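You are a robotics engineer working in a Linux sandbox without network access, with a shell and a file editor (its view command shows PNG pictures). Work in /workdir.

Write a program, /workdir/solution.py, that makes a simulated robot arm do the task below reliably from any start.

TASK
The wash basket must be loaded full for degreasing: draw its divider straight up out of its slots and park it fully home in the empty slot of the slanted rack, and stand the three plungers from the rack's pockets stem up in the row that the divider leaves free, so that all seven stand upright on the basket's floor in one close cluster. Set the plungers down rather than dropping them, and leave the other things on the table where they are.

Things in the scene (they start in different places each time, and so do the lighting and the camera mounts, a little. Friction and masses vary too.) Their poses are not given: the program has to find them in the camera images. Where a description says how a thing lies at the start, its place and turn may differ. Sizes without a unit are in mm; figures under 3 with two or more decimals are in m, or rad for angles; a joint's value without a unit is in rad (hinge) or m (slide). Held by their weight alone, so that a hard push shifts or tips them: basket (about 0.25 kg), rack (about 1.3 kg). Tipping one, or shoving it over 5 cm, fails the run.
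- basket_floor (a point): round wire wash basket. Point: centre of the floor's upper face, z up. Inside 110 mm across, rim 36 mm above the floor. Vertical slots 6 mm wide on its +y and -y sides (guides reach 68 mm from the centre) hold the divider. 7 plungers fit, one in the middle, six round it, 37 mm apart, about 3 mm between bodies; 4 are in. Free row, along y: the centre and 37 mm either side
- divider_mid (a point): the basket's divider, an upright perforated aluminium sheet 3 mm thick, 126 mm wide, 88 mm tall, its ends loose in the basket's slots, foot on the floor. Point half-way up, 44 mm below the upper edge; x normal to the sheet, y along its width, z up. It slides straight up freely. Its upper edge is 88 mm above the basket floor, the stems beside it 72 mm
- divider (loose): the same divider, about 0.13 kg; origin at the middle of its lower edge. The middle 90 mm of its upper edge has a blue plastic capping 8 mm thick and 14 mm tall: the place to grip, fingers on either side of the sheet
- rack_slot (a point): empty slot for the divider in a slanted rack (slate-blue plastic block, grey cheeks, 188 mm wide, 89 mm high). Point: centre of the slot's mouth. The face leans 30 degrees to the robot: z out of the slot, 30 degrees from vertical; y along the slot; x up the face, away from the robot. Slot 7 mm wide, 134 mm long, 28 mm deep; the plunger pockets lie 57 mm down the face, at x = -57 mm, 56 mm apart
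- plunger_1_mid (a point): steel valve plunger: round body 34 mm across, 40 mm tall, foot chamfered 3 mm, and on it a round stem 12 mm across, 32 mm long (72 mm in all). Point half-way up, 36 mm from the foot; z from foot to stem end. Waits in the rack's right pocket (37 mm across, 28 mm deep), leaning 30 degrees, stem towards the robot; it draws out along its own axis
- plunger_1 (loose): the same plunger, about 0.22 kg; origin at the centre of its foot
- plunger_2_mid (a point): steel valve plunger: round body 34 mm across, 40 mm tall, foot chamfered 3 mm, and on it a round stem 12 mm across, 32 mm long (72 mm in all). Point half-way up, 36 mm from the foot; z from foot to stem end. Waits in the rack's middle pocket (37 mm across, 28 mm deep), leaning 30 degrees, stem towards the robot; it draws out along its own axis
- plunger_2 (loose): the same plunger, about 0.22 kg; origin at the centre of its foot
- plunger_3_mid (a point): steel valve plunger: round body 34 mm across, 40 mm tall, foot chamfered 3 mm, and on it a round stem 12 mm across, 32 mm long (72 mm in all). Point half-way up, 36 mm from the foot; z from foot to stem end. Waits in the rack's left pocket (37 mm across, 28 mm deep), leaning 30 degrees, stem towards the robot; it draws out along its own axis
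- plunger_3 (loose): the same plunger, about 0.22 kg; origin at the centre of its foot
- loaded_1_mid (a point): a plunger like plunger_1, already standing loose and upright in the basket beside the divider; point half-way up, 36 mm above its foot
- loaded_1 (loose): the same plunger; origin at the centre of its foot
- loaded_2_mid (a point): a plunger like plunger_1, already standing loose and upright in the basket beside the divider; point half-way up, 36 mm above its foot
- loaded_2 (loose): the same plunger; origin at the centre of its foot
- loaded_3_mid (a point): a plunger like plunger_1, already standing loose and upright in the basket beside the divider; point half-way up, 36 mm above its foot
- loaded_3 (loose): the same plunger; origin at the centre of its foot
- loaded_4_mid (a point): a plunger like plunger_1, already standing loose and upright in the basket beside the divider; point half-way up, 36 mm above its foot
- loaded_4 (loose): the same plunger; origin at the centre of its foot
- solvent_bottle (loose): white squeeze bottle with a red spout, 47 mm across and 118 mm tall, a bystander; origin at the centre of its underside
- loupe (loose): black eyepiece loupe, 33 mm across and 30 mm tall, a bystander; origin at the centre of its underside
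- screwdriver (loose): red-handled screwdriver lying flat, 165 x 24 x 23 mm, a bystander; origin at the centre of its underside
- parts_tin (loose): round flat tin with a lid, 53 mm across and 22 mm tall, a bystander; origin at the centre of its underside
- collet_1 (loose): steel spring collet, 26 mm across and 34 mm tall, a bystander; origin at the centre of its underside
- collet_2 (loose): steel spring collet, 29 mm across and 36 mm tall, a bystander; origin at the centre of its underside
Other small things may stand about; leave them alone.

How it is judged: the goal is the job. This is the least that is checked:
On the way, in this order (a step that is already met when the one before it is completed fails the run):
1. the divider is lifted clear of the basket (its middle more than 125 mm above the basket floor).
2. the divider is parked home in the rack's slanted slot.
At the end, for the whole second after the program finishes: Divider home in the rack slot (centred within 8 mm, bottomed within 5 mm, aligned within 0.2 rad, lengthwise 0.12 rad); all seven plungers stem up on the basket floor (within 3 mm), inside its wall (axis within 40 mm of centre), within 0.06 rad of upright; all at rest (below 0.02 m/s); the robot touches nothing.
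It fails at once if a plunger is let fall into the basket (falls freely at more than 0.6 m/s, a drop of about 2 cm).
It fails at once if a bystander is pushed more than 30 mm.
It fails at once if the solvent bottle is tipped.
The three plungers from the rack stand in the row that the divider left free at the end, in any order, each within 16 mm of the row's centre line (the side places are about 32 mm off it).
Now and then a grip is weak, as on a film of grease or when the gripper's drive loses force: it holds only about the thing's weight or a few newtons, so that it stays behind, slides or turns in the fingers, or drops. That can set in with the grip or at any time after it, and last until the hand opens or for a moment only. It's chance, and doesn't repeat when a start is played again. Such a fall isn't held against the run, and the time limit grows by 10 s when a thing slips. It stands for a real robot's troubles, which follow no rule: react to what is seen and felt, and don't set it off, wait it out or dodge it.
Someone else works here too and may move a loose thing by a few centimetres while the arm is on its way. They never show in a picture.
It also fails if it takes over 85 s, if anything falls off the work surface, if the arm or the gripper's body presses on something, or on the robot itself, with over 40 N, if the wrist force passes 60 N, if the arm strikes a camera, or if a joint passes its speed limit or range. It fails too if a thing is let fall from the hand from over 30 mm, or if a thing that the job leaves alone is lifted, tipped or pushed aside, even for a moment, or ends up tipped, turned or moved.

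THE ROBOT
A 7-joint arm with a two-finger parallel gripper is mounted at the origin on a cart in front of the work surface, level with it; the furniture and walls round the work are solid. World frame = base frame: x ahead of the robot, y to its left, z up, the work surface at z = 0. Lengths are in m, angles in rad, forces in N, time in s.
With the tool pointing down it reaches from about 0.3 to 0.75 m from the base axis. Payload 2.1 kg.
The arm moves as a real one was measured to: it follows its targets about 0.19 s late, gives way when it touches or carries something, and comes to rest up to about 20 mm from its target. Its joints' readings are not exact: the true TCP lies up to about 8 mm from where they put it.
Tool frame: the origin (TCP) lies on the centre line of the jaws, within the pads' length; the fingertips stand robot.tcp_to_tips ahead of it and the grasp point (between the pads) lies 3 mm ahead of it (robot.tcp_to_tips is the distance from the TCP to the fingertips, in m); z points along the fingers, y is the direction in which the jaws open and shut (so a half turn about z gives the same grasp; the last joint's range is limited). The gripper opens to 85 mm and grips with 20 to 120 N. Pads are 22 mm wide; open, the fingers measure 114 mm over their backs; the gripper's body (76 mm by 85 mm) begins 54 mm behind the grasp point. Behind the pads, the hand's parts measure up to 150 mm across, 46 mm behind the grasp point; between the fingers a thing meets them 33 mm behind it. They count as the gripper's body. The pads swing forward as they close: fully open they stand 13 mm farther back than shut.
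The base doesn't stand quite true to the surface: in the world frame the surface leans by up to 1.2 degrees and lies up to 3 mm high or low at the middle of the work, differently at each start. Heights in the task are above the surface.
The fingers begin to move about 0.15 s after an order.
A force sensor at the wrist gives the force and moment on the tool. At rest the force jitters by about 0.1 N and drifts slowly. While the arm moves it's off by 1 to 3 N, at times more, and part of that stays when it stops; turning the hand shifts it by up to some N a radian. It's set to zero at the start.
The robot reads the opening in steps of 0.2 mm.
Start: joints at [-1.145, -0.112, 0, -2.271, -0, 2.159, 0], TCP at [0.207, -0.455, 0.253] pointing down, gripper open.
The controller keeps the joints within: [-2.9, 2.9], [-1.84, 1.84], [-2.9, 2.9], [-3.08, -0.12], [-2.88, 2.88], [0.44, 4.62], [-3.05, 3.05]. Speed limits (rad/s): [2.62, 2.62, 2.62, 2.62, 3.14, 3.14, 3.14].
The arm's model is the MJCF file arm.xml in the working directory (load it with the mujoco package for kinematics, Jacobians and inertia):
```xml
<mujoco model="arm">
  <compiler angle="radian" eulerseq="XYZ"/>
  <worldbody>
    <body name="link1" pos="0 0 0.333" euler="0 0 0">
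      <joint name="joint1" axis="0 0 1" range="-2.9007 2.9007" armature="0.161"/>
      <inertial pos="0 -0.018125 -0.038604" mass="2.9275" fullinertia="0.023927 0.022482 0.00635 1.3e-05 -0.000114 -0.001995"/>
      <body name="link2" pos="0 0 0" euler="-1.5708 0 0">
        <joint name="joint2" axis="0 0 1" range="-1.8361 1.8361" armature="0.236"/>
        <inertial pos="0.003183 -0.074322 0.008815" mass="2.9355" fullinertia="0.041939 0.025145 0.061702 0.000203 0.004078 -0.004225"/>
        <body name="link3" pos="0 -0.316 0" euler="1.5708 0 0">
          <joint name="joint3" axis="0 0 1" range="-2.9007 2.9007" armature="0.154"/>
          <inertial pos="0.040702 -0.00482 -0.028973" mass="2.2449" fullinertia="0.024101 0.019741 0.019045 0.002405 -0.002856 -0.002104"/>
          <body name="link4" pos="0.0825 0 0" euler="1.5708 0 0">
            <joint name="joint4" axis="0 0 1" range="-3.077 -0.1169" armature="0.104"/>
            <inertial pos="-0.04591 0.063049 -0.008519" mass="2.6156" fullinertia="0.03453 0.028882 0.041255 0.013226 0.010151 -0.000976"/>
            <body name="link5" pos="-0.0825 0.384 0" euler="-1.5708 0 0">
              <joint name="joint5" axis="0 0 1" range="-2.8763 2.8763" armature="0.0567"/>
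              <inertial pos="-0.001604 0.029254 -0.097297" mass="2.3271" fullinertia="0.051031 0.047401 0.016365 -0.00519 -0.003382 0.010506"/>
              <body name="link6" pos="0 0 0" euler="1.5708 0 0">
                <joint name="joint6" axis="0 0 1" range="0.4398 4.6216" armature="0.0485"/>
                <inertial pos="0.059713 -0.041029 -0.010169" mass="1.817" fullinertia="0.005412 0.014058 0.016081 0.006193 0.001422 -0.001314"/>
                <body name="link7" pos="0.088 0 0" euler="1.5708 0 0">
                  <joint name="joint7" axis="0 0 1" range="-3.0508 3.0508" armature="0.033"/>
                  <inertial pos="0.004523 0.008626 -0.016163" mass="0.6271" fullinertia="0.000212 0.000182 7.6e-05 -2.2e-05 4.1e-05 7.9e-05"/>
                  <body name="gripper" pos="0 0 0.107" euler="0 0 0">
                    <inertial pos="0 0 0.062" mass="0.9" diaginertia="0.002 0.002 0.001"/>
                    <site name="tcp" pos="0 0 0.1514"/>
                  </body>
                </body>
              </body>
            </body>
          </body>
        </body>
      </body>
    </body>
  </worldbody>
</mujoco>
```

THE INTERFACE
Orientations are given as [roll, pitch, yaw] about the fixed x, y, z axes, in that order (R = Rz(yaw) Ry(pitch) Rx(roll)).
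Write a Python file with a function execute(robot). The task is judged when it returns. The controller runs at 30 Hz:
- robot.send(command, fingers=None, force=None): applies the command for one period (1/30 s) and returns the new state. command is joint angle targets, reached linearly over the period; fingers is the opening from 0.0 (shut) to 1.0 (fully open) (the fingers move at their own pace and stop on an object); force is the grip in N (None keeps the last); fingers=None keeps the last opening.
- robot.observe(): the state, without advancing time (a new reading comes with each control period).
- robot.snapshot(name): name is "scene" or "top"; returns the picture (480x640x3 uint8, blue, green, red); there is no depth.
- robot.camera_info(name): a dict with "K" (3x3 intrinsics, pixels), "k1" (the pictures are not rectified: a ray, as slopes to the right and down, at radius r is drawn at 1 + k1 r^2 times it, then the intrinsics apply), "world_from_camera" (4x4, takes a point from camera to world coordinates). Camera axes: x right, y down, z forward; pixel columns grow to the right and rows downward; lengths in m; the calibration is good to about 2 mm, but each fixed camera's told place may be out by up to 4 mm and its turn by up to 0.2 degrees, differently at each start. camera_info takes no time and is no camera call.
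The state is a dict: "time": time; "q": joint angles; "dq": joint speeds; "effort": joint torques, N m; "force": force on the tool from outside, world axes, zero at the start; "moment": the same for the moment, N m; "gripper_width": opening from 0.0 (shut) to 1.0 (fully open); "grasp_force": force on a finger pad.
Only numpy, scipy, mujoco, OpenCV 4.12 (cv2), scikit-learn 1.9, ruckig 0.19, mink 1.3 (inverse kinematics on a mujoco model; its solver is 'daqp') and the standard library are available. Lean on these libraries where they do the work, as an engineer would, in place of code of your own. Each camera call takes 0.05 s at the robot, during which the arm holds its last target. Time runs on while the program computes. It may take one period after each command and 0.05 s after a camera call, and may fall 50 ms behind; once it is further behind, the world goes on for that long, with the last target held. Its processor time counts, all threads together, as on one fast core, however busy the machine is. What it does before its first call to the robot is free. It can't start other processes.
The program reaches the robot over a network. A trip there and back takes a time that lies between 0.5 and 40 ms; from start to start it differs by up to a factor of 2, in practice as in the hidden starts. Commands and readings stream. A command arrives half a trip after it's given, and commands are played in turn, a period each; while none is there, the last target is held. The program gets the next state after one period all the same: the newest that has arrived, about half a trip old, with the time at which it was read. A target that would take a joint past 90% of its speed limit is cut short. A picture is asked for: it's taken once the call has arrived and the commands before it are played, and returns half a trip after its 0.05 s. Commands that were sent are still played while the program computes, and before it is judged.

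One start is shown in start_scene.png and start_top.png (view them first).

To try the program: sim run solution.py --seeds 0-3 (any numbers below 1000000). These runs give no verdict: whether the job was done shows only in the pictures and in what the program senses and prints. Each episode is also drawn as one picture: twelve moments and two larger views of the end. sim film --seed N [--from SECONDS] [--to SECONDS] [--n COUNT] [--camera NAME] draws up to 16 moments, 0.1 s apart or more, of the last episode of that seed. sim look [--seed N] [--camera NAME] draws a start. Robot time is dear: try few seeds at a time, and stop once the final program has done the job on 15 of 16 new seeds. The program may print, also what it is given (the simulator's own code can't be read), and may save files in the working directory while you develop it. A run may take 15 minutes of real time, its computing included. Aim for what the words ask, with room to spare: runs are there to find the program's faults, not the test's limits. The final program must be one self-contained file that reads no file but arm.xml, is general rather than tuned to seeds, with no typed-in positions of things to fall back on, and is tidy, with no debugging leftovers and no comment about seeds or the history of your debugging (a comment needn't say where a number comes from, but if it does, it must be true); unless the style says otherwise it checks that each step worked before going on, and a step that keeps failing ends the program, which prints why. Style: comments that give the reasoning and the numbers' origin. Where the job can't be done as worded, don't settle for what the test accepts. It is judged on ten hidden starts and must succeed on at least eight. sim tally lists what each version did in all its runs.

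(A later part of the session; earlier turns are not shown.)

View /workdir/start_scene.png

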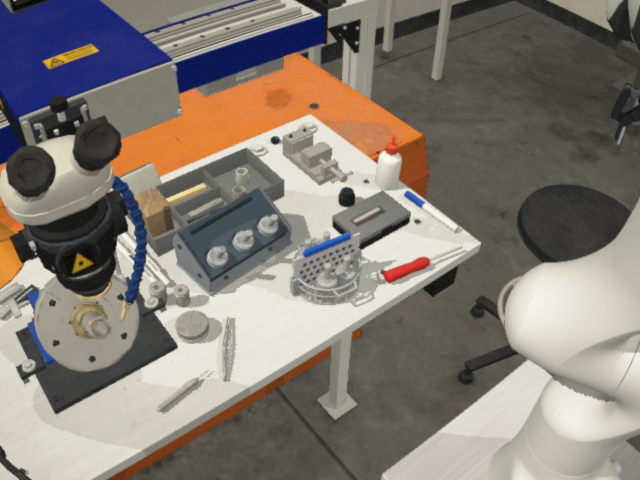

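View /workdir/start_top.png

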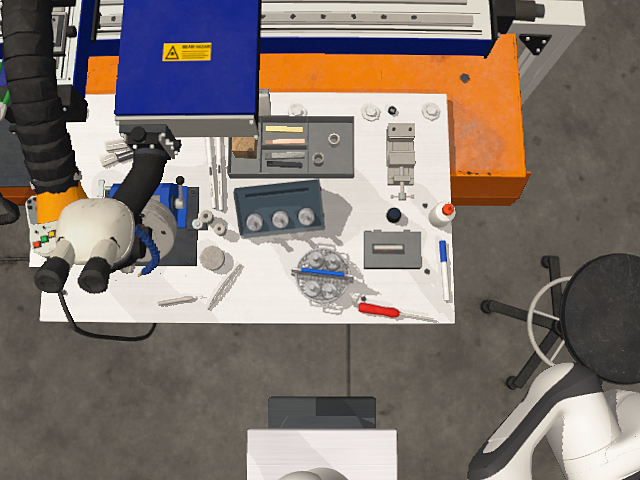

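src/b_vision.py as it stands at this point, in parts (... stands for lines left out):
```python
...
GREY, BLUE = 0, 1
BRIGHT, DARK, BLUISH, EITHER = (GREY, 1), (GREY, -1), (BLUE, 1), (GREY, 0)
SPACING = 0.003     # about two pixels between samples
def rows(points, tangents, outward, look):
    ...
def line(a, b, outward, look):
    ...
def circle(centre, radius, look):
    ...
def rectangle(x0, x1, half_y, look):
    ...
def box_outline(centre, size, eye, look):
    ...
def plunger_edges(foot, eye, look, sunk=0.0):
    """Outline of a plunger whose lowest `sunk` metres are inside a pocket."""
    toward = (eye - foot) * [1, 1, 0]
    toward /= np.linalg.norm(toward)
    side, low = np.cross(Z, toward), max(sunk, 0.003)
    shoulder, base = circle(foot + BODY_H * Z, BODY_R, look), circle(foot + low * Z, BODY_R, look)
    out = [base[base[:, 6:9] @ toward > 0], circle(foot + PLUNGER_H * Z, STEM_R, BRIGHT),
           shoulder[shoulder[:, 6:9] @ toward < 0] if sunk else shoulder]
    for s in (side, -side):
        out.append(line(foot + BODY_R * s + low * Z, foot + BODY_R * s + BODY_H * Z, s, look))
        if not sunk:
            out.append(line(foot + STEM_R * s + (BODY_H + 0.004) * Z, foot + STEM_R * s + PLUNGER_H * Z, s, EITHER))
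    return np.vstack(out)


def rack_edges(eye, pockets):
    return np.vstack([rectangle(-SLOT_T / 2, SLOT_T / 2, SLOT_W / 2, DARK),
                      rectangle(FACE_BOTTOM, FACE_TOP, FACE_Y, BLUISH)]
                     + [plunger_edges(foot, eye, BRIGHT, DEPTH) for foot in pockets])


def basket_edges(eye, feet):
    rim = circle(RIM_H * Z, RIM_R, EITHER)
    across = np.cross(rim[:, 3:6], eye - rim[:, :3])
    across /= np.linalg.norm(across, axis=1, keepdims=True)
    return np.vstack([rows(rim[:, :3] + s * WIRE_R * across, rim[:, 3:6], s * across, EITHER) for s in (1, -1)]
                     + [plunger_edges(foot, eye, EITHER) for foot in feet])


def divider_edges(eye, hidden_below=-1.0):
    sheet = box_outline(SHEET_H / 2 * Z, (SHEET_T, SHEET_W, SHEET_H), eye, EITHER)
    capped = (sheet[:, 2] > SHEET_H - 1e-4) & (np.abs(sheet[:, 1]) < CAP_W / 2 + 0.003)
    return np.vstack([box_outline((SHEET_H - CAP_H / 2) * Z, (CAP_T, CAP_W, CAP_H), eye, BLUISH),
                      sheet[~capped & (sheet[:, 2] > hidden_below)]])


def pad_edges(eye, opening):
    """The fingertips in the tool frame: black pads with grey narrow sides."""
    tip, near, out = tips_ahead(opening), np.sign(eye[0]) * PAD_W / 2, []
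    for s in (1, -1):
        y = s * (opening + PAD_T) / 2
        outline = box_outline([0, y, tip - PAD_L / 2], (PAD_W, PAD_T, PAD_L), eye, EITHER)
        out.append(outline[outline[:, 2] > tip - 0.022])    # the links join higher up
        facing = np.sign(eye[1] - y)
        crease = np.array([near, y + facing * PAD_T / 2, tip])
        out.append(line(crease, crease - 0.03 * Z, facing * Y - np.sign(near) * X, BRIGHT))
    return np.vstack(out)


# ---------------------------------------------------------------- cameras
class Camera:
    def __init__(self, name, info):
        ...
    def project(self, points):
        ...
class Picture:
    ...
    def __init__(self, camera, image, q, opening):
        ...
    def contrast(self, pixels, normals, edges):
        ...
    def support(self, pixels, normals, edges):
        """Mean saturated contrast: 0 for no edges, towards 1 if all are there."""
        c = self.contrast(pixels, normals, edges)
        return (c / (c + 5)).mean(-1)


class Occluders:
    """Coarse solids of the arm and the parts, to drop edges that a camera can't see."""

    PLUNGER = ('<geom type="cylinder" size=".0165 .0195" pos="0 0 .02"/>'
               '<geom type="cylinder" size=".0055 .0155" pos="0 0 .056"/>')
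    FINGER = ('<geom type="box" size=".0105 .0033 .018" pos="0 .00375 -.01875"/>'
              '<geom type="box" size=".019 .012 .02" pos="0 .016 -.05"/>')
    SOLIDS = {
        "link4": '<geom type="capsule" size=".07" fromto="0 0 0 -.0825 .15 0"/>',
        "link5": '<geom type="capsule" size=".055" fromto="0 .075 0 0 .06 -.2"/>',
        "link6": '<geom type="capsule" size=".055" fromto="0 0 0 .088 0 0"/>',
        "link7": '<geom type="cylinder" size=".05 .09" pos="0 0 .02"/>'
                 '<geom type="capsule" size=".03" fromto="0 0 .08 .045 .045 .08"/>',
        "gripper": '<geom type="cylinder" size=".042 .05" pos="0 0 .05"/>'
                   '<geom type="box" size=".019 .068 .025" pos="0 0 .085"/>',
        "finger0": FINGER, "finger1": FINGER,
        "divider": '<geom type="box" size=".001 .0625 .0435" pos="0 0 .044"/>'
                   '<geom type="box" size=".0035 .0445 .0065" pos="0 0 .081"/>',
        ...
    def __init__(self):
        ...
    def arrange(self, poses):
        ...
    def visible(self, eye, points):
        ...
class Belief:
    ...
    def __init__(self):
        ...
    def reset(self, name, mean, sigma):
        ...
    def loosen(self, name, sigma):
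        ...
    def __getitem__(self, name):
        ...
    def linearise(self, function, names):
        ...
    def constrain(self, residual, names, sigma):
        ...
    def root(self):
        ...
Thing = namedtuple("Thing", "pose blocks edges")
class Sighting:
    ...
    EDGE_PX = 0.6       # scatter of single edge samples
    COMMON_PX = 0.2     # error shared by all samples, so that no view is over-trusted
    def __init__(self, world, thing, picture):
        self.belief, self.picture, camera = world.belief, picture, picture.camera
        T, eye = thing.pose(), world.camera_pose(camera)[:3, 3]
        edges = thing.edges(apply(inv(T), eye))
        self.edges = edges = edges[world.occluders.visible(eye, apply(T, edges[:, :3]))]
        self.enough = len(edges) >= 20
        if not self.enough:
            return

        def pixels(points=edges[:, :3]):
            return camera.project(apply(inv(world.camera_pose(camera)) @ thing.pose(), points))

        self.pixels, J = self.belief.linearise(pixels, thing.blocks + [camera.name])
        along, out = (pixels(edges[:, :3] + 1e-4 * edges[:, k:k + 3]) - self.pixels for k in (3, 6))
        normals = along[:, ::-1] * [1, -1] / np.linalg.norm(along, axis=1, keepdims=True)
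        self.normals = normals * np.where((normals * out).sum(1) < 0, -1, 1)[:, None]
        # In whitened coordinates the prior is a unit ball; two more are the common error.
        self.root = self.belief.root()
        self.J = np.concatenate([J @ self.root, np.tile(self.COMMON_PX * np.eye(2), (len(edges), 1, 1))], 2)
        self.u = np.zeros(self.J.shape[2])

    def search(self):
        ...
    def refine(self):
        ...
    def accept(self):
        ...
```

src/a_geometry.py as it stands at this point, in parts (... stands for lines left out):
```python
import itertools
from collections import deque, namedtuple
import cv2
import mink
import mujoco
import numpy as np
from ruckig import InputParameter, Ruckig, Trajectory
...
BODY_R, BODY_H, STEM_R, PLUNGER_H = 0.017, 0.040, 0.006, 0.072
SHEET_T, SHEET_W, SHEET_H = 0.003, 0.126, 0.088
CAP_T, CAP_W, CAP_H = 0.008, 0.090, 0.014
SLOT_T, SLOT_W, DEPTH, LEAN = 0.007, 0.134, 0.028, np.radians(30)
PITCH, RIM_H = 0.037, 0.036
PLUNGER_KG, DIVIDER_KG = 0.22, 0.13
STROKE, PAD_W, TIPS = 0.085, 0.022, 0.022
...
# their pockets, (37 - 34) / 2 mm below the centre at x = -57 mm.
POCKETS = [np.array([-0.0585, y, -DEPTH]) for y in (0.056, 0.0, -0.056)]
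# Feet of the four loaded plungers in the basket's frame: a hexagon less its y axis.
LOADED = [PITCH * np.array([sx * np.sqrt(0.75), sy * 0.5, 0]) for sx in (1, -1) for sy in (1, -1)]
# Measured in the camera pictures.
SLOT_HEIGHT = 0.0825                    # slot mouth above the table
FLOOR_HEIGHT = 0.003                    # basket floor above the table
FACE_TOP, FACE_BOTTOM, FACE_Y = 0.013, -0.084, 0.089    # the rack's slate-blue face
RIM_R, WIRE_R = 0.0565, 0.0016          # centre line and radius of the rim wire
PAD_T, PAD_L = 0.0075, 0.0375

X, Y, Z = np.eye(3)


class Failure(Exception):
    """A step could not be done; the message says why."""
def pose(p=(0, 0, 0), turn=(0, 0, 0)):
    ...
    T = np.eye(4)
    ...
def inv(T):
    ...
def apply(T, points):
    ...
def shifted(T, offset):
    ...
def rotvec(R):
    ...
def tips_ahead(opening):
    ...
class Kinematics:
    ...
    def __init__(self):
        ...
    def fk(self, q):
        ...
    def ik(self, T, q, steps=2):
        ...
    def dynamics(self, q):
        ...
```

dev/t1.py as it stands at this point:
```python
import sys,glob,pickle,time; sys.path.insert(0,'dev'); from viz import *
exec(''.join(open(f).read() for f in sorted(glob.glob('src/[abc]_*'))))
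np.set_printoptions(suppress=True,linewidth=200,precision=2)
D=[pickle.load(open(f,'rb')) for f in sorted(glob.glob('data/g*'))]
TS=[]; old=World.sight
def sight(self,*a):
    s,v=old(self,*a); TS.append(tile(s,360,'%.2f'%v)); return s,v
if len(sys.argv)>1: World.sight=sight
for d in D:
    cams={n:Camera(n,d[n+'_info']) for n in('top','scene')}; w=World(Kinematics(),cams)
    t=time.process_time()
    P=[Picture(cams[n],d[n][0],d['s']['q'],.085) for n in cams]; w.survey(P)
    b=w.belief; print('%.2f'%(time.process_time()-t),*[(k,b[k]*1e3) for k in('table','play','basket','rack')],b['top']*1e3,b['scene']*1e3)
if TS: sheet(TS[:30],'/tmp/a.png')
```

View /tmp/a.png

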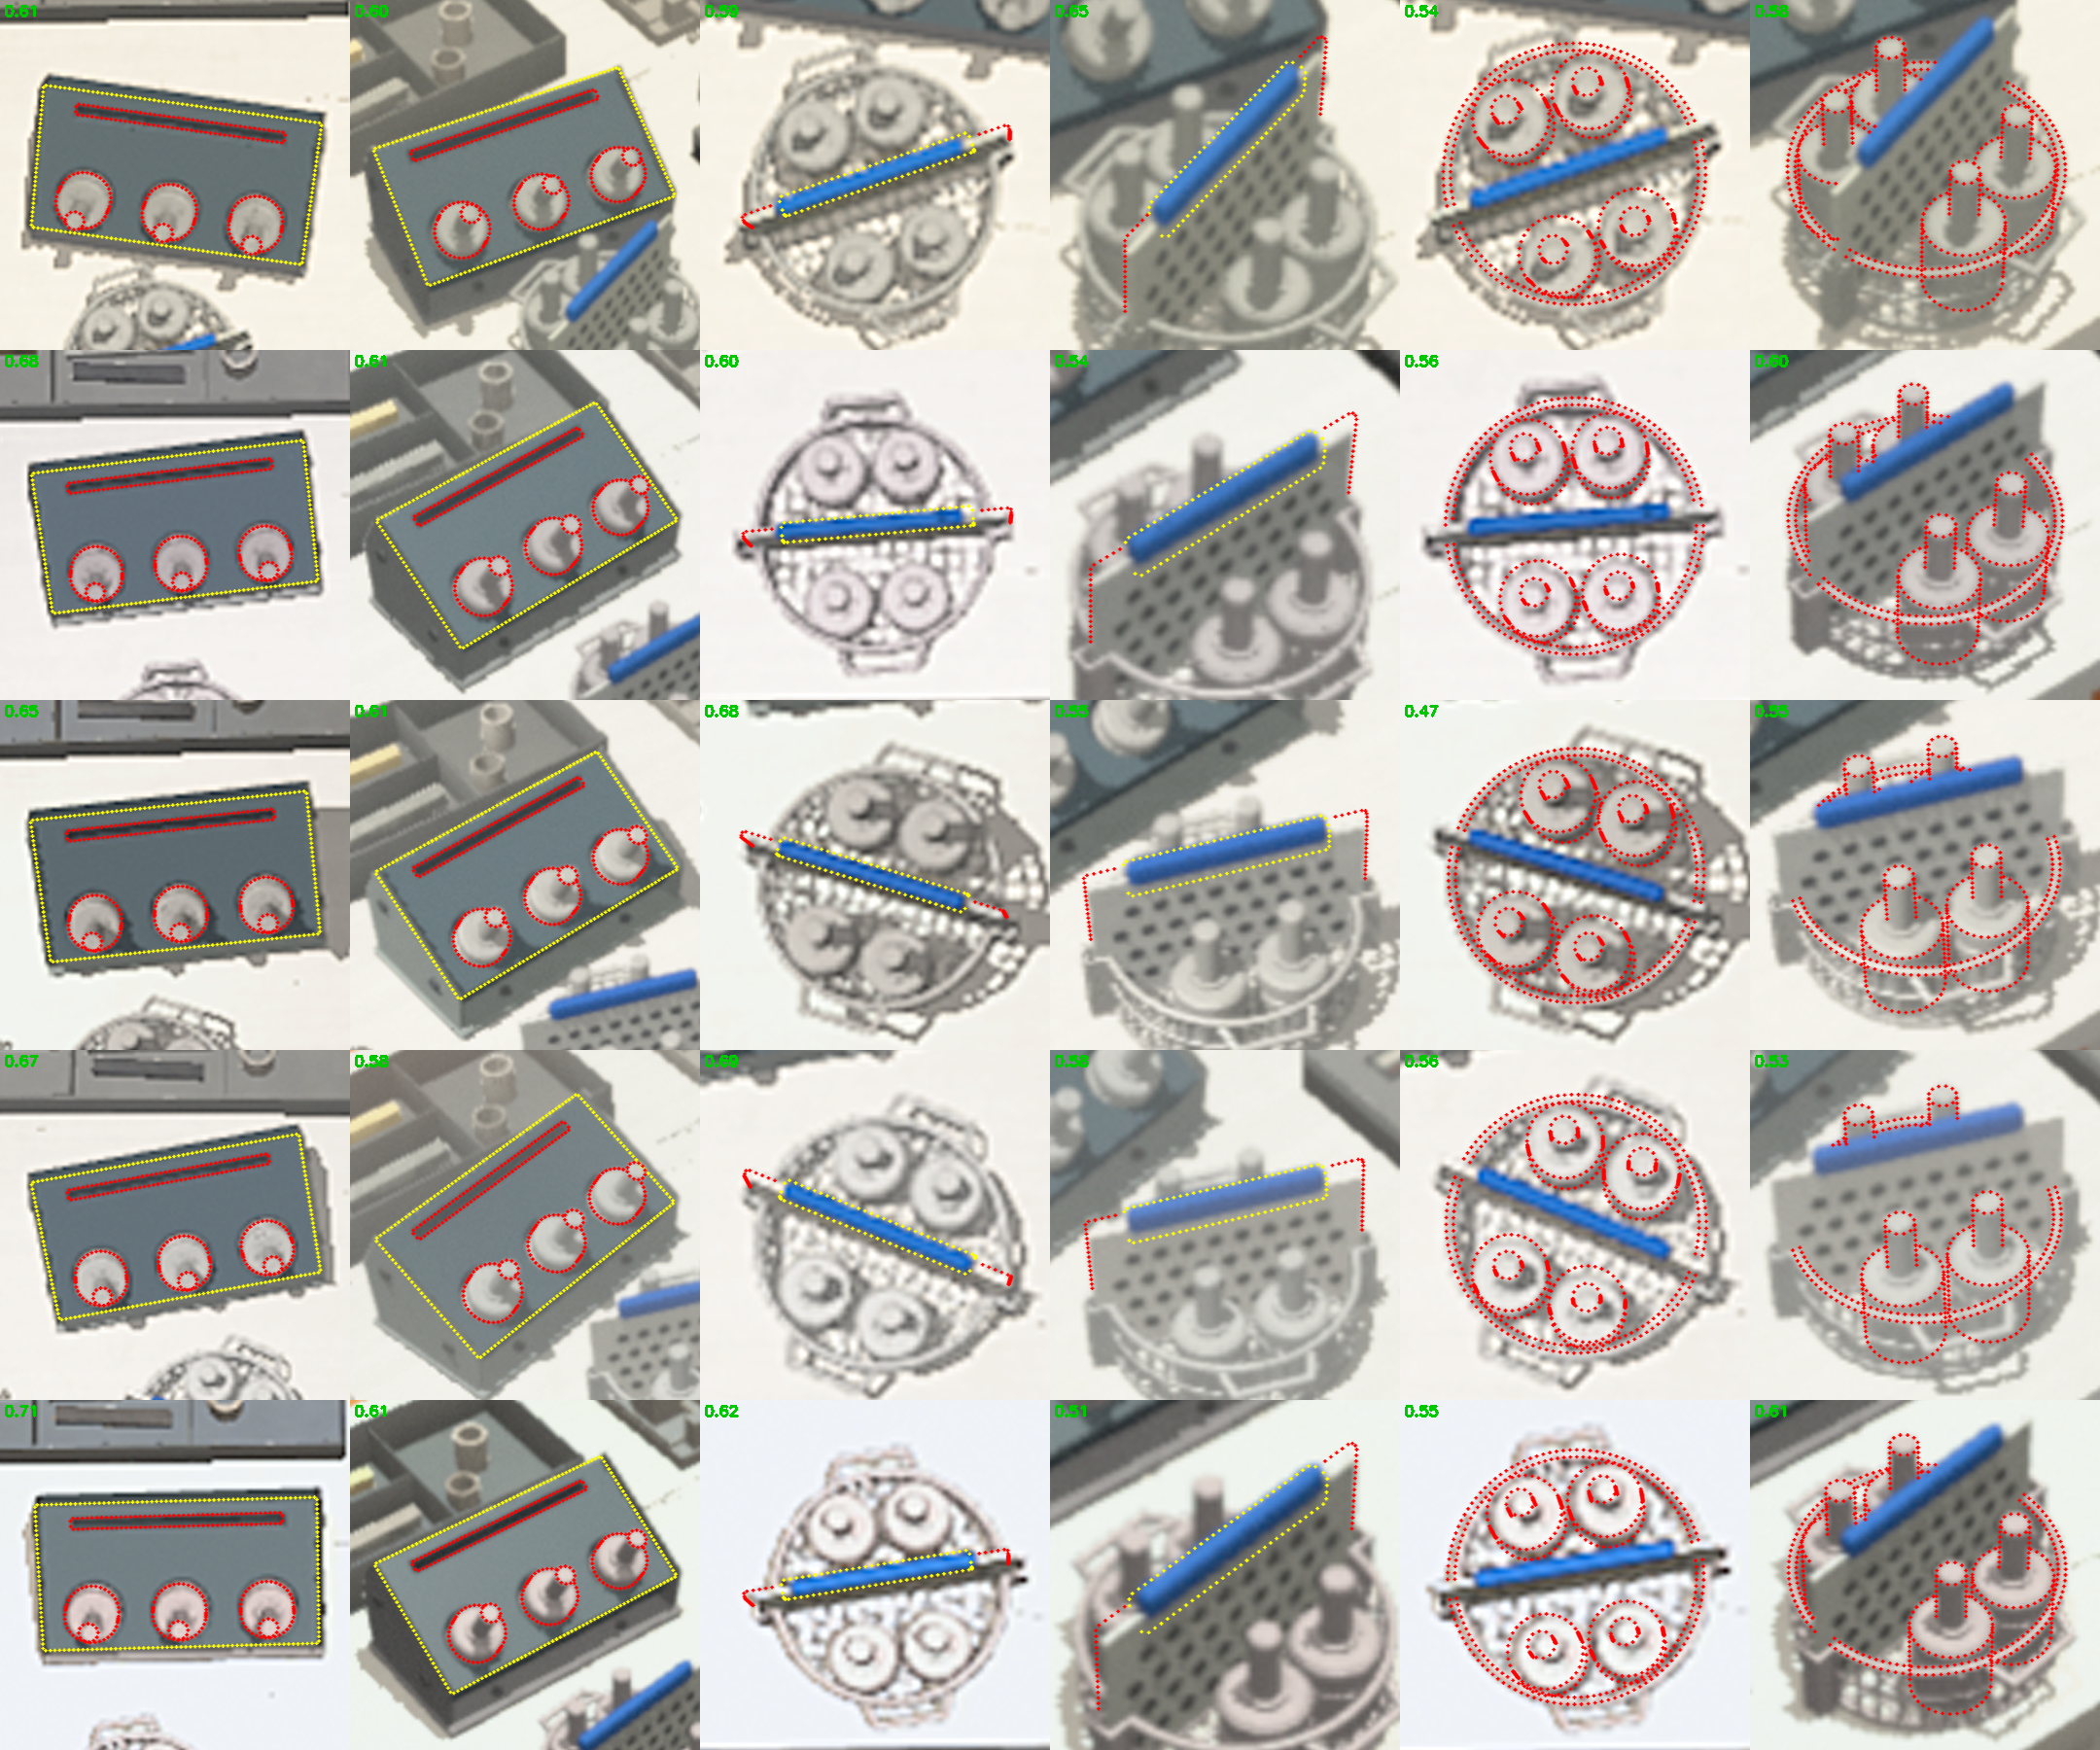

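```bash
cd /workdir; python - <<'E'
import re
s=open('src/b_vision.py').read()
s=s.replace('box_outline((SHEET_H - CAP_H / 2) * Z, (CAP_T, CAP_W, CAP_H), eye, BLUISH)','box_outline((BLUE_TOP - BLUE_H / 2) * Z, (BLUE_T, BLUE_W, BLUE_H), eye, BLUISH)')
s=s.replace('circle(foot + BODY_H * Z, BODY_R, look), circle','circle(foot + SHOULDER_H * Z, SHOULDER_R, look), circle')
s=s.replace('circle(RIM_H * Z, RIM_R','circle(RIM_Z * Z, RIM_R')
open('src/b_vision.py','w').write(s)
s=open('src/a_geometry.py').read()
s=s.replace('PAD_T, PAD_L =','BLUE_T, BLUE_W, BLUE_H, BLUE_TOP = 0.007, 0.089, 0.009, 0.088\nSHOULDER_R, SHOULDER_H, RIM_Z = 0.0165, 0.039, 0.036\nPAD_T, PAD_L =')
open('src/a_geometry.py','w').write(s)
E
cat > dev/t2.py <<'E'
import sys,glob,pickle,time; sys.path.insert(0,'dev')
from multiprocessing import Pool
exec(''.join(open(f).read() for f in sorted(glob.glob('src/[abc]_*'))))
np.set_printoptions(suppress=True,linewidth=200,precision=2)
D=[pickle.load(open(f,'rb')) for f in sorted(glob.glob('data/g*'))]
V=[]; old=World.sight
def sight(self,*a):
    s,v=old(self,*a); V.append(v); return s,v
World.sight=sight
def one(a):
    i,par=a; globals().update(par); V.clear(); d=D[i]
    for p in POCKETS: p[0]=par['PX']
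    cams={n:Camera(n,d[n+'_info']) for n in('top','scene')}; w=World(Kinematics(),cams)
    w.survey([Picture(cams[n],d[n][0],d['s']['q'],.085) for n in cams]); b=w.belief
    return np.r_[V,b['table']*1e3,b['play']*1e3,b['top']*1e3,b['scene']*1e3]
PX=-.0585
G={'BLUE_T':[2,3],'BLUE_H':[2,3],'BLUE_TOP':[2,3],'BLUE_W':[2,3],'FACE_TOP':[0,1],'FACE_BOTTOM':[0,1],'FACE_Y':[0,1],'PX':[0,1],'SHOULDER_R':[0,1,4,5],'SHOULDER_H':[0,1,4,5],'RIM_R':[4,5],'RIM_Z':[4,5],'WIRE_R':[4,5]}
par={k:globals()[k] for k in G}
with Pool(4) as P:
    ev=lambda p:np.array(P.map(one,[(i,p) for i in range(8)]))
    for it in range(2):
        for k,ix in G.items():
            o=np.array([-2,-1,0,1,2])*(.0002 if k=='WIRE_R' else .0006 if it else .001); sc=[ev({**par,k:par[k]+x})[:,ix].mean() for x in o]
            f=np.polyfit(o,sc,2); par[k]+=np.clip(-f[1]/2/f[0],o[0],o[-1]) if f[0]<0 else o[np.argmax(sc)]; print(k,round(par[k],4),np.array(sc)*100)
    r=ev(par); print(r); print(r.mean(0)); print(r.std(0))
E
time OMP_NUM_THREADS=1 python dev/t2.py
```

```text
BLUE_T 0.0081 [60.49 63.87 65.67 66.   65.84]
BLUE_H 0.0071 [66.4  66.4  65.97 65.61 64.88]
BLUE_TOP 0.09 [65.54 66.06 66.42 66.67 67.  ]
BLUE_W 0.087 [67.24 67.38 67.   66.46 66.53]
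FACE_TOP 0.0122 [63.98 64.44 64.4  63.2  61.  ]
FACE_BOTTOM -0.0855 [64.97 64.89 64.47 63.66 62.1 ]
FACE_Y 0.0879 [65.19 65.37 65.   64.03 61.9 ]
PX -0.0587 [64.41 65.18 65.37 65.04 63.84]
SHOULDER_R 0.016 [59.89 60.62 60.73 59.81 58.52]
SHOULDER_H 0.0395 [60.46 60.65 60.72 60.74 60.64]
RIM_R 0.0569 [52.86 54.38 56.27 56.66 54.51]
RIM_Z 0.0358 [56.29 56.95 56.86 56.62 56.11]
WIRE_R 0.0014 [56.95 57.2  56.99 56.73 56.3 ]
BLUE_T 0.0085 [66.6  67.07 67.51 67.95 67.33]
BLUE_H 0.008 [67.66 67.82 68.12 68.13 68.14]
BLUE_TOP 0.0904 [67.73 67.97 68.2  68.1  68.08]
BLUE_W 0.0858 [68.41 68.1  68.03 68.31 68.16]
FACE_TOP 0.0118 [65.15 65.3  65.25 64.93 64.23]
FACE_BOTTOM -0.0851 [64.85 65.15 65.32 65.31 65.21]
FACE_Y 0.0877 [65.09 65.25 65.34 65.21 64.75]
PX -0.0586 [64.89 65.22 65.35 65.24 64.97]
SHOULDER_R 0.016 [60.62 61.11 61.31 61.13 60.67]
SHOULDER_H 0.0392 [61.24 61.27 61.29 61.22 61.07]
RIM_R 0.0569 [55.37 56.38 57.16 56.97 55.07]
RIM_Z 0.0356 [57.07 57.13 57.14 57.1  56.97]
WIRE_R 0.0014 [56.55 57.27 57.18 56.97 56.82]
[[  0.62   0.61   0.65   0.74   0.57   0.6   -2.43   6.81   4.18   0.6   -0.45 -21.42  -4.77   1.13  -1.8    0.17   0.6    1.13  -1.48  -0.06  -0.12  -5.16   0.68   0.62   1.75]
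 [  0.69   0.64   0.69   0.68   0.58   0.6   -0.53   5.87 -26.98   0.06  -0.21 -25.63   3.57  -1.8   -0.7    2.6   -0.23   0.19   0.52   2.83  -1.82  -2.78   0.19   0.77   0.09]
 [  0.66   0.64   0.76   0.72   0.54   0.54  -1.29   6.31 -13.13  -0.07  -0.51  -9.02  15.63   0.89  -0.69   4.1   -0.47  -0.7    1.18   0.2   -3.22  -5.22   3.58   0.17  -1.45]
 [  0.68   0.59   0.7    0.73   0.59   0.52   0.37  12.66  -6.99   0.02   0.96  -9.32   1.38   1.08   0.14   3.69  -0.83   0.79   0.36  -2.12  -1.64  -2.65   1.84  -1.59  -0.24]
 [  0.73   0.62   0.69   0.68   0.56   0.63  -1.72  13.06  -1.58   0.56   2.13 -17.71  -2.56   1.29  -1.86  -0.54   0.5    0.74  -1.94   0.61   0.79  -3.57   0.44   1.75   1.49]
 [  0.72   0.61   0.68   0.73   0.54   0.61  -2.09  -2.95   3.7   -0.4    0.32 -10.1    8.45   1.16  -1.63  -2.     0.93   0.4   -1.39   0.06   1.47  -2.88  -0.59   0.82   1.18]
 [  0.68   0.65   0.6    0.69   0.53   0.59  -0.25  -0.41   0.9    0.62  -0.64 -22.91  -2.35  -0.29  -1.33   0.83   0.26   0.11   0.76   1.82   0.29  -1.74   0.26   0.27   0.02]
 [  0.7    0.6    0.77   0.45   0.55   0.6    0.04  14.84 -19.49   0.13  -3.46 -25.5   -8.26  -0.54  -0.73   3.79  -1.02   0.04   2.34   0.2   -1.58  -3.57   1.91  -1.66  -1.78]]
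[  0.69   0.62   0.69   0.68   0.56   0.59  -0.99   7.02  -7.42   0.19  -0.23 -17.7    1.38   0.36  -1.08   1.58  -0.03   0.34   0.04   0.44  -0.73  -3.45   1.04   0.14   0.13]
[ 0.03  0.02  0.05  0.09  0.02  0.03  0.97  5.98 10.74  0.35  1.5   6.78  7.23  1.05  0.65  2.14  0.66  0.53  1.4   1.35  1.48  1.14  1.24  1.11  1.22]

real	2m19.991s
user	8m35.466s
sys	0m6.754s
```

```bash
cd /workdir; python - <<'E'
s=open('src/b_vision.py').read()
a=s.index('def divider_edges'); b=s.index('def pad_edges')
s=s[:a]+'''def divider_edges(eye, hidden_below=-1.0):
    """The sheet's outline, and the capping, which shows as a round blue bead."""
    sheet = box_outline(SHEET_H / 2 * Z, (SHEET_T, SHEET_W, SHEET_H), eye, EITHER)
    capped = (sheet[:, 2] > SHEET_H - 1e-4) & (np.abs(sheet[:, 1]) < CAP_W / 2 + 0.003)
    out = [sheet[~capped & (sheet[:, 2] > hidden_below)]]
    view = (eye - BEAD_Z * Z) / np.linalg.norm(eye - BEAD_Z * Z)
    across = np.cross(Y, view) / np.linalg.norm(np.cross(Y, view))
    along, angle = np.cross(view, across), np.linspace(-1, 1, 5)
    for s in (1, -1):
        mid = BEAD_Z * Z + s * BEAD_R * across
        out.append(line(mid - BEAD_Y * Y, mid + BEAD_Y * Y, s * across, BLUISH))
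        radial = np.outer(np.cos(angle), s * along) + np.outer(np.sin(angle), across)
        out.append(rows(BEAD_Z * Z + s * BEAD_Y * Y + BEAD_R * radial, np.cross(view, radial), radial, BLUISH))
    return np.vstack(out)


'''+s[b:]
s=s.replace('RIM_Z','RIM_H').replace('''size=".0035 .0445 .0065" pos="0 0 .081"''','''size=".003 .042 .003" pos="0 0 .086"''')
open('src/b_vision.py','w').write(s)
s=open('src/a_geometry.py').read()
s=s.replace('BLUE_T, BLUE_W, BLUE_H, BLUE_TOP = 0.007, 0.089, 0.009, 0.088\nSHOULDER_R, SHOULDER_H, RIM_Z = 0.0165, 0.039, 0.036','BEAD_R, BEAD_Y, BEAD_Z = 0.005, 0.041, 0.086\nSHOULDER_R, SHOULDER_H = 0.016, 0.0393')
s=s.replace('0.013, -0.084, 0.089','0.012, -0.085, 0.088').replace('0.0565, 0.0016','0.0569, 0.0014')
open('src/a_geometry.py','w').write(s)
s=open('dev/t2.py').read()
a=s.index("G={"); b=s.index("par={")
s=s[:a]+"G={'BEAD_R':[2,3],'BEAD_Z':[2,3],'BEAD_Y':[2,3]}\n"+s[b:]
s=s.replace("    for p in POCKETS: p[0]=par['PX']\n","")
open('dev/t2.py','w').write(s)
E
OMP_NUM_THREADS=1 python dev/t2.py
cat >> dev/t1.py <<'E'
E
cat > dev/t3.py <<'E'
exec(open('dev/t1.py').read().split('for d in D')[0])
for d in D:
    cams={n:Camera(n,d[n+'_info']) for n in('top','scene')}; w=World(Kinematics(),cams)
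    P=[Picture(cams[n],d[n][0],d['s']['q'],.085) for n in cams]; w.survey(P); b=w.belief; out=[]
    for p in P:
      o=[]
      for f,T,sunk,look in [(f,w.basket(),0,EITHER) for f in LOADED]+[(f,w.rack(),DEPTH,BRIGHT) for f in POCKETS]:
        x0,P0=b.x.copy(),b.P.copy(); b.P*=1e-4; b.reset('grip',0,[.002,.002,1e-6,1e-6,1e-6,1e-6])
        w.see(Thing(lambda:T@pose(f+b['grip'][:3]),['grip'],lambda e:plunger_edges(np.zeros(3),e,look,sunk)),p,0); o.append(b['grip'][:2]*1e3); b.x,b.P=x0,P0
      print(*o)
    print()
E
python dev/t3.py
```

```text
BEAD_R 0.0036 [67.48 67.14 68.43 56.45 52.89]
BEAD_Z 0.0874 [63.93 66.44 67.38 67.75 68.17]
BEAD_Y 0.0407 [67.11 67.6  68.   67.69 66.06]
BEAD_R 0.0048 [68.13 68.05 68.04 68.08 68.98]
BEAD_Z 0.0863 [69.04 68.91 68.98 68.91 68.75]
BEAD_Y 0.0405 [68.65 68.32 68.96 68.71 67.91]
[[  0.62   0.61   0.68   0.76   0.58   0.61  -1.93   4.82   7.82  -0.09  -0.5  -12.09  -5.8    1.08  -1.64   1.01   0.78   0.94  -1.15  -0.09  -0.28  -5.09   0.73   0.52   1.34]
 [  0.69   0.64   0.69   0.69   0.59   0.61  -0.54   6.71 -25.22  -0.27  -0.5  -19.79  -2.3   -1.59  -0.93   2.73  -0.1    0.11   0.78   2.81  -1.74  -3.03   0.43   0.73  -0.21]
 [  0.66   0.64   0.72   0.73   0.53   0.53  -1.68   5.96 -12.54  -0.03  -0.31  -8.95  17.93   1.16  -0.76   3.4   -0.48  -0.78   0.9   -0.04  -3.01  -5.31   3.67   0.37  -1.28]
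 [  0.68   0.59   0.75   0.73   0.59   0.52   0.    13.27  -5.    -0.21   0.85  -4.33   7.14   1.21  -0.01   2.8   -0.88   0.74   0.15  -2.17  -1.34  -2.49   1.94  -1.48  -0.05]
 [  0.73   0.62   0.71   0.69   0.56   0.63  -1.42  14.61  -1.79   0.36   1.64 -11.17  -0.79   1.33  -1.94   0.26   0.6    0.67  -1.51   0.74   0.68  -3.91   0.63   1.73   1.05]
 [  0.72   0.61   0.72   0.72   0.55   0.61  -2.56  -1.92   4.83  -0.47   0.17  -7.88  10.06   1.08  -1.86  -2.98   0.88   0.51  -1.46   0.17   1.67  -2.71  -0.58   0.75   1.46]
 [  0.68   0.65   0.61   0.61   0.53   0.59  -0.49  -1.12   6.79  -0.16  -1.77  -9.71 -10.7    0.1   -1.43   0.04   0.56  -0.18   1.06   1.52   0.7   -1.57   0.39   0.19  -0.5 ]
 [  0.7    0.6    0.73   0.42   0.54   0.58  -0.24  16.74 -17.8   -0.4   -4.23 -15.24  -7.    -0.37  -0.8    3.36  -0.89   0.18   2.15   0.06  -1.48  -3.67   1.82  -1.52  -1.52]]
[  0.69   0.62   0.7    0.67   0.56   0.58  -1.11   7.38  -5.36  -0.16  -0.58 -11.14   1.07   0.5   -1.17   1.33   0.06   0.27   0.12   0.37  -0.6   -3.47   1.13   0.16   0.04]
[ 0.03  0.02  0.04  0.1   0.02  0.03  0.86  6.54 11.4   0.24  1.67  4.42  9.14  0.98  0.62  2.06  0.69  0.53  1.27  1.34  1.46  1.2   1.22  1.05  1.08]
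[0.02 0.7 ] [-0.55  1.46] [-0.18  1.41] [-0.93 -3.99] [ 0.01 -0.1 ] [0.05 0.15] [0.21 0.2 ]
[ 1.01 -0.16] [ 0.8  -0.62] [-0.15 -0.84] [ 0.29 -0.82] [-0.32  0.12] [-0.25  0.14] [-0.35 -0.04]

[0.41 2.88] [-0.2   0.14] [-0.71  4.06] [0.97 0.72] [0.45 0.24] [0.45 0.65] [0.35 0.76]
[ 2.3  -0.52] [ 1.56 -0.79] [ 0.47 -0.06] [ 0.19 -0.05] [-0.56  0.39] [-0.42  0.01] [-0.29  0.05]

[ 0.6  -0.08] [-0.06  0.56] [-1.72  1.22] [-1.82  0.97] [-0.47  0.22] [-0.14  0.17] [-0.02  0.32]
[ 1.76 -0.5 ] [ 0.56 -0.63] [ 0.97 -0.14] [ 0.74 -1.52] [-0.66  0.84] [-0.47  0.87] [-0.54  0.95]

[-0.69  0.83] [ 0.13 -0.83] [-0.88  0.9 ] [0.46 0.18] [-0.33 -0.34] [-0.22 -0.12] [-0.15 -0.13]
[2.34 0.09] [ 2.04 -1.63] [0.89 0.05] [ 0.52 -1.32] [-0.51  0.91] [-0.49  0.72] [-0.34  0.87]

[ 0.4  -2.14] [-0.14 -2.87] [ 0.71 -2.65] [-0.08  1.77] [-0.08 -1.29] [-0.16 -1.  ] [-0.   -0.83]
[ 2.18 -0.72] [ 1.06 -1.19] [ 0.53 -1.51] [ 0.31 -1.03] [ 0.81 -1.37] [-0.26  0.64] [-0.34  0.55]

[0.09 2.21] [-0.13 -0.52] [0.13 2.69] [ 0.84 -1.47] [-0.14 -0.59] [-0.31 -0.53] [-0.1  -0.66]
[ 2.11 -0.5 ] [ 2.08 -0.99] [1.17 0.1 ] [ 1.31 -0.37] [-0.78  1.16] [-0.7   0.98] [-0.57  0.9 ]

[0.67 0.01] [0.25 1.81] [-0.81  3.29] [-0.81  3.94] [-0.17  0.44] [0.02 0.12] [-0.01 -0.01]
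[ 1.36 -0.29] [1.15 0.02] [ 0.3  -0.01] [-0.06 -0.82] [-0.35  0.15] [-0.4  -0.13] [-0.44 -0.25]

[3.38 0.64] [-1.03  2.39] [-0.64  5.01] [1.7  2.29] [0.11 0.36] [0.4  0.56] [0.18 0.81]
[2.66 0.52] [ 1.76 -0.1 ] [1.73 2.23] [0.55 0.68] [-0.71  0.35] [-0.58  0.06] [-0.75 -0.13]
```

```bash
cd /workdir; sed -i 's/^BEAD_R, BEAD_Y, BEAD_Z = .*/BEAD_R, BEAD_Y, BEAD_Z = 0.0047, 0.0405, 0.0865/' src/a_geometry.py; cat > dev/t4.py <<'E'
exec(open('dev/t1.py').read().split('for d in D')[0])
TS=[]
for d in [D[7],D[1],D[4]]:
    cams={n:Camera(n,d[n+'_info']) for n in('top','scene')}; w=World(Kinematics(),cams)
    P=[Picture(cams[n],d[n][0],d['s']['q'],.085) for n in cams]; w.survey(P)
    for p in P:
        w.arrange_occluders(p); s=Sighting(w,w.basket_thing(),p); s2=Sighting(w,w.divider_thing(),p)
        for k in('pixels','J','edges'): setattr(s,k,np.concatenate([getattr(s,k),getattr(s2,k)]))
        TS.append(tile(s,660))
sheet(TS[::2]+TS[1::2],'/tmp/a.png',3)
E
python dev/t4.py
```

View /tmp/a.png

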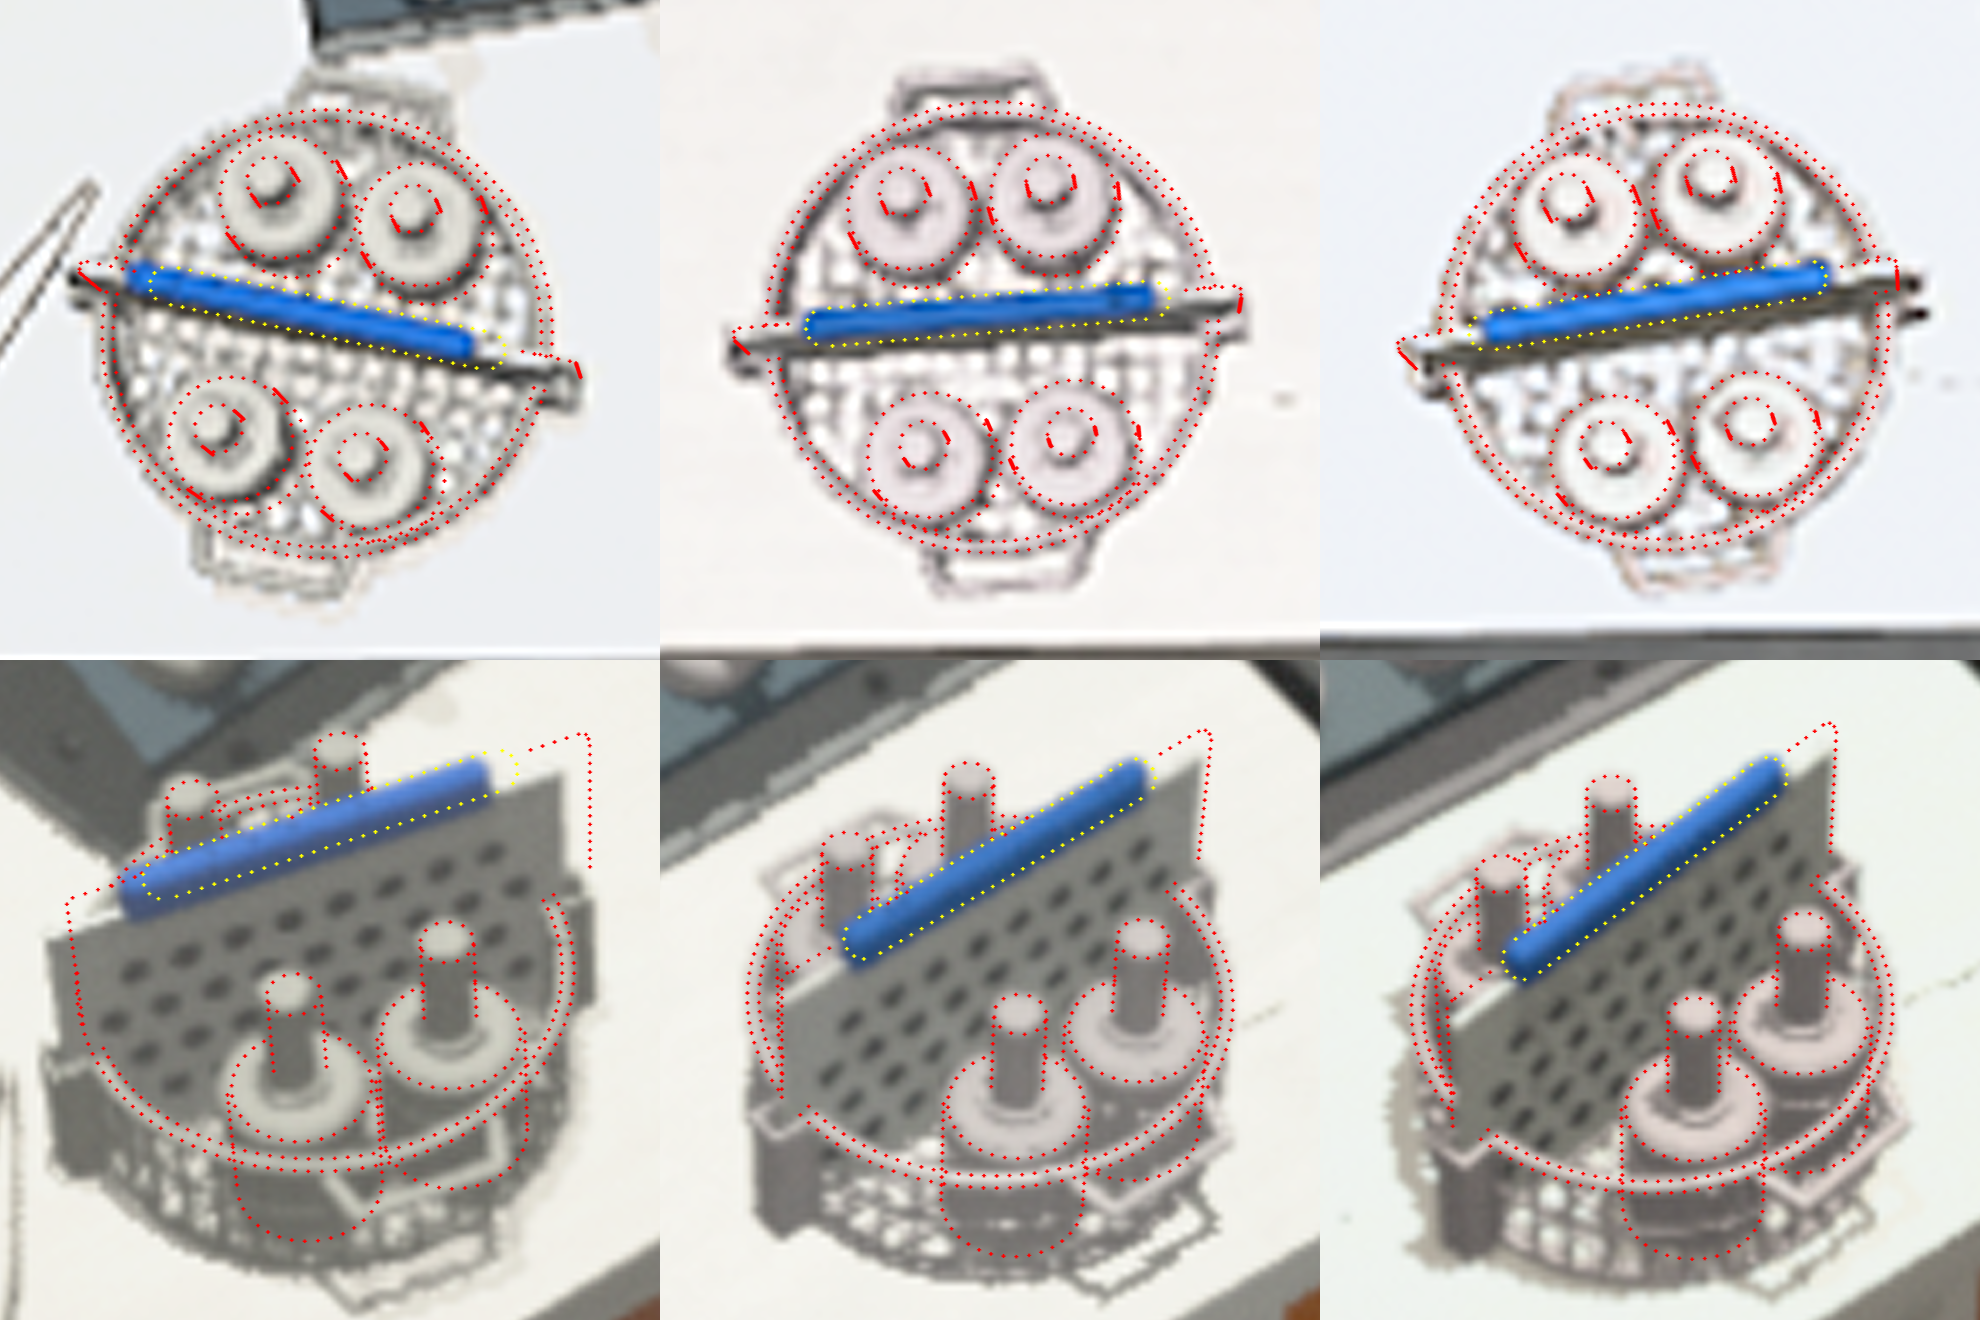

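```bash
cd /workdir; python - <<'E'
s=open('src/b_vision.py').read()
s=s.replace('''        self.edges = edges = edges[world''','''        # Edges seen end-on would pile their samples on to a few pixels.
        rays = edges[:, :3] - apply(inv(T), eye)
        edges = edges[np.linalg.norm(np.cross(rays, edges[:, 3:6]), axis=1) > 0.45 * np.linalg.norm(rays, axis=1)]
        self.edges = edges = edges[world''')
s=s.replace('''    capped = (sheet[:, 2] > SHEET_H - 1e-4) & (np.abs(sheet[:, 1]) < CAP_W / 2 + 0.003)
    out = [sheet[~capped & (sheet[:, 2] > hidden_below)]]''','''    out = [sheet[(sheet[:, 2] < SHEET_H - 1e-4) & (sheet[:, 2] > hidden_below)]]''')
s=s.replace('np.linspace(-1, 1, 5)','np.linspace(-0.9, 0.9, 7)')
s=s.replace('circle(foot + SHOULDER_H * Z, SHOULDER_R, look)','circle(foot + SHOULDER_H * Z, SHOULDER_R, BRIGHT)')
s=s.replace('''    out = [base[base[:, 6:9] @ toward > 0], circle(foot + PLUNGER_H * Z, STEM_R, BRIGHT),
           shoulder[shoulder[:, 6:9] @ toward < 0] if sunk else shoulder]''','''    out = [base[base[:, 6:9] @ toward > 0], circle(foot + PLUNGER_H * Z, STEM_R, BRIGHT),
           shoulder[shoulder[:, 6:9] @ toward < 0] if sunk else shoulder]''')
s=s.replace('''                     + [plunger_edges(foot, eye, EITHER) for foot in feet])''','''                     + [standing_edges(foot, eye) for foot in feet])''')
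s=s.replace('''def rack_edges''','''def standing_edges(foot, eye):
    """The part of a plunger that shows above the basket's wire mesh."""
    edges = plunger_edges(foot, eye, EITHER)
    return edges[edges[:, 2] > foot[2] + RIM_H]


def rack_edges''')
open('src/b_vision.py','w').write(s)
s=open('dev/t3.py').read()
s=s.replace('lambda e:plunger_edges(np.zeros(3),e,look,sunk)','lambda e:plunger_edges(np.zeros(3),e,look,sunk) if sunk else standing_edges(np.zeros(3),e)')
open('dev/t3.py','w').write(s)
E
python dev/t3.py; OMP_NUM_THREADS=1 python dev/t2.py
```

```text
[-0.29  0.33] [-1.03  0.93] [-0.39  0.54] [-0.36  0.93] [ 0.37 -0.31] [ 0.49 -0.11] [ 0.7  -0.15]
[ 0.99 -0.47] [ 0.57 -0.73] [ 0.09 -0.65] [ 0.35 -0.3 ] [-0.29  0.73] [-0.25  1.19] [-0.38  1.58]

[ 0.67 -1.04] [0.33 1.  ] [-0.23  2.03] [0.72 1.02] [ 0.03 -0.1 ] [0.06 0.3 ] [-0.01  0.21]
[ 1.59 -1.09] [ 1.41 -0.98] [ 0.66 -0.06] [0.16 0.01] [-0.27  0.72] [-0.24  0.38] [-0.14  0.44]

[-0.68  0.14] [-0.98  0.63] [-0.34  0.45] [-1.25  0.44] [-0.84  0.41] [-0.45  0.19] [-0.29  0.23]
[ 1.66 -0.16] [ 1.8  -0.55] [ 1.11 -0.03] [ 0.6  -0.98] [-0.23  1.16] [-0.19  1.11] [-0.33  1.08]

[-0.45  0.99] [ 0.02 -0.16] [-0.27  0.47] [ 0.19 -0.05] [-0.27 -0.2 ] [-0.16  0.  ] [-0.09  0.03]
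[2.   0.61] [ 2.   -1.07] [0.57 0.12] [ 0.17 -0.93] [-0.19  1.16] [-0.52  0.55] [-0.3  0.7]

[-0.61 -0.11] [-0.64  0.23] [-0.32 -0.41] [-0.4   0.34] [-0.08 -1.02] [-0.22 -0.66] [-0.11 -0.49]
[ 0.78 -0.28] [ 0.95 -0.8 ] [ 0.47 -0.85] [ 0.34 -0.5 ] [-0.38  0.57] [-0.15  0.41] [-0.08  0.26]

[-0.57  0.45] [-0.96  0.27] [-0.89  1.17] [-0.85  0.69] [-0.18 -0.31] [-0.32 -0.11] [-0.1  -0.22]
[ 2.22 -0.12] [ 1.91 -0.5 ] [ 1.17 -0.01] [ 1.28 -0.58] [-0.63  0.89] [-0.56  0.61] [-0.43  0.42]

[-0.33  0.11] [0.01 0.93] [-0.2   0.91] [-0.65  0.82] [-0.24  0.16] [-0.04 -0.24] [-0.08 -0.39]
[ 0.84 -0.76] [ 1.16 -0.61] [ 0.42 -0.11] [-0.1  -0.98] [-0.38  0.46] [-0.42  0.15] [-0.44  0.04]

[-0.39  0.43] [ 0.21 -0.54] [-0.18  0.89] [ 1.2  -0.74] [-0.16 -0.17] [ 0.19 -0.04] [-0.05  0.17]
[ 1.94 -0.38] [ 1.73 -0.95] [1.14 0.15] [ 0.49 -1.16] [-0.7   0.88] [-0.61  0.63] [-0.8   0.46]

BEAD_R 0.0035 [84.1  85.23 85.21 69.51 59.19]
BEAD_Z 0.0885 [84.13 84.49 84.88 86.09 86.3 ]
BEAD_Y 0.0406 [81.22 85.91 86.3  85.89 82.6 ]
BEAD_R 0.0033 [85.58 86.25 86.27 85.48 85.1 ]
BEAD_Z 0.0897 [86.22 86.23 86.36 86.5  86.51]
BEAD_Y 0.0407 [85.79 86.32 86.51 86.38 86.01]
[[  0.61   0.6    0.94   0.8    0.61   0.65  -0.75  -5.06  13.16  -0.07   0.79 -13.83  -0.8    0.62  -1.13   0.72   0.7    0.52   1.29   0.19   0.13  -2.59   0.39  -1.06  -0.47]
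 [  0.68   0.64   0.93   0.76   0.57   0.64  -0.67   4.74 -22.79  -0.27   0.77 -12.51  -0.24  -0.63  -1.02   2.29  -0.1   -0.16   0.27   2.06  -1.23  -3.22   0.72   1.09  -0.2 ]
 [  0.64   0.63   0.93   0.79   0.63   0.59  -2.16   9.4  -11.48  -0.1    0.21  -5.5    2.7    0.62  -0.37   2.39  -0.38  -0.18   0.2    0.07  -3.35  -4.69   2.98   0.35  -0.46]
 [  0.66   0.59   0.94   0.78   0.61   0.59   0.04  13.88  -5.06  -0.05   0.98  -4.47   0.63   1.     0.05   3.3   -0.69   0.74   0.38  -2.03  -1.64  -2.83   1.88  -1.51  -0.31]
 [  0.72   0.61   0.95   0.8    0.59   0.66  -1.14  16.06  -3.28   0.48   1.36  -6.6   -5.51   0.42  -1.83   1.39   0.86   0.92  -0.64   1.47  -0.1   -4.08   0.35   1.29   0.68]
 [  0.71   0.61   0.95   0.81   0.63   0.65  -2.43  -0.99   4.36  -0.14  -0.03  -6.     3.18   0.93  -2.08  -2.1    0.93   0.56  -1.6    0.4    1.5   -3.43  -0.47   0.84   1.65]
 [  0.67   0.64   0.92   0.77   0.6    0.62  -0.49  -0.36   9.77   0.07   0.43  -9.02   0.54   0.59  -1.34   0.22   0.83  -0.1    0.77   1.18   0.67  -1.81   0.44   0.45  -0.54]
 [  0.69   0.6    0.94   0.83   0.6    0.66  -0.25  15.21 -14.26  -0.13   0.71  -9.87   4.14   0.71  -0.56   3.75  -0.46   0.16   1.3   -0.71  -1.56  -4.2    1.83  -0.92  -1.5 ]]
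[ 0.67  0.61  0.94  0.79  0.61  0.63 -0.98  6.61 -3.7  -0.02  0.65 -8.48  0.58  0.53 -1.04  1.49  0.21  0.31  0.25  0.33 -0.7  -3.36  1.02  0.07 -0.14]
[ 0.03  0.02  0.01  0.02  0.02  0.03  0.83  7.66 11.56  0.21  0.41  3.2   2.82  0.47  0.68  1.77  0.64  0.4   0.91  1.21  1.45  0.89  1.04  1.01  0.88]
```

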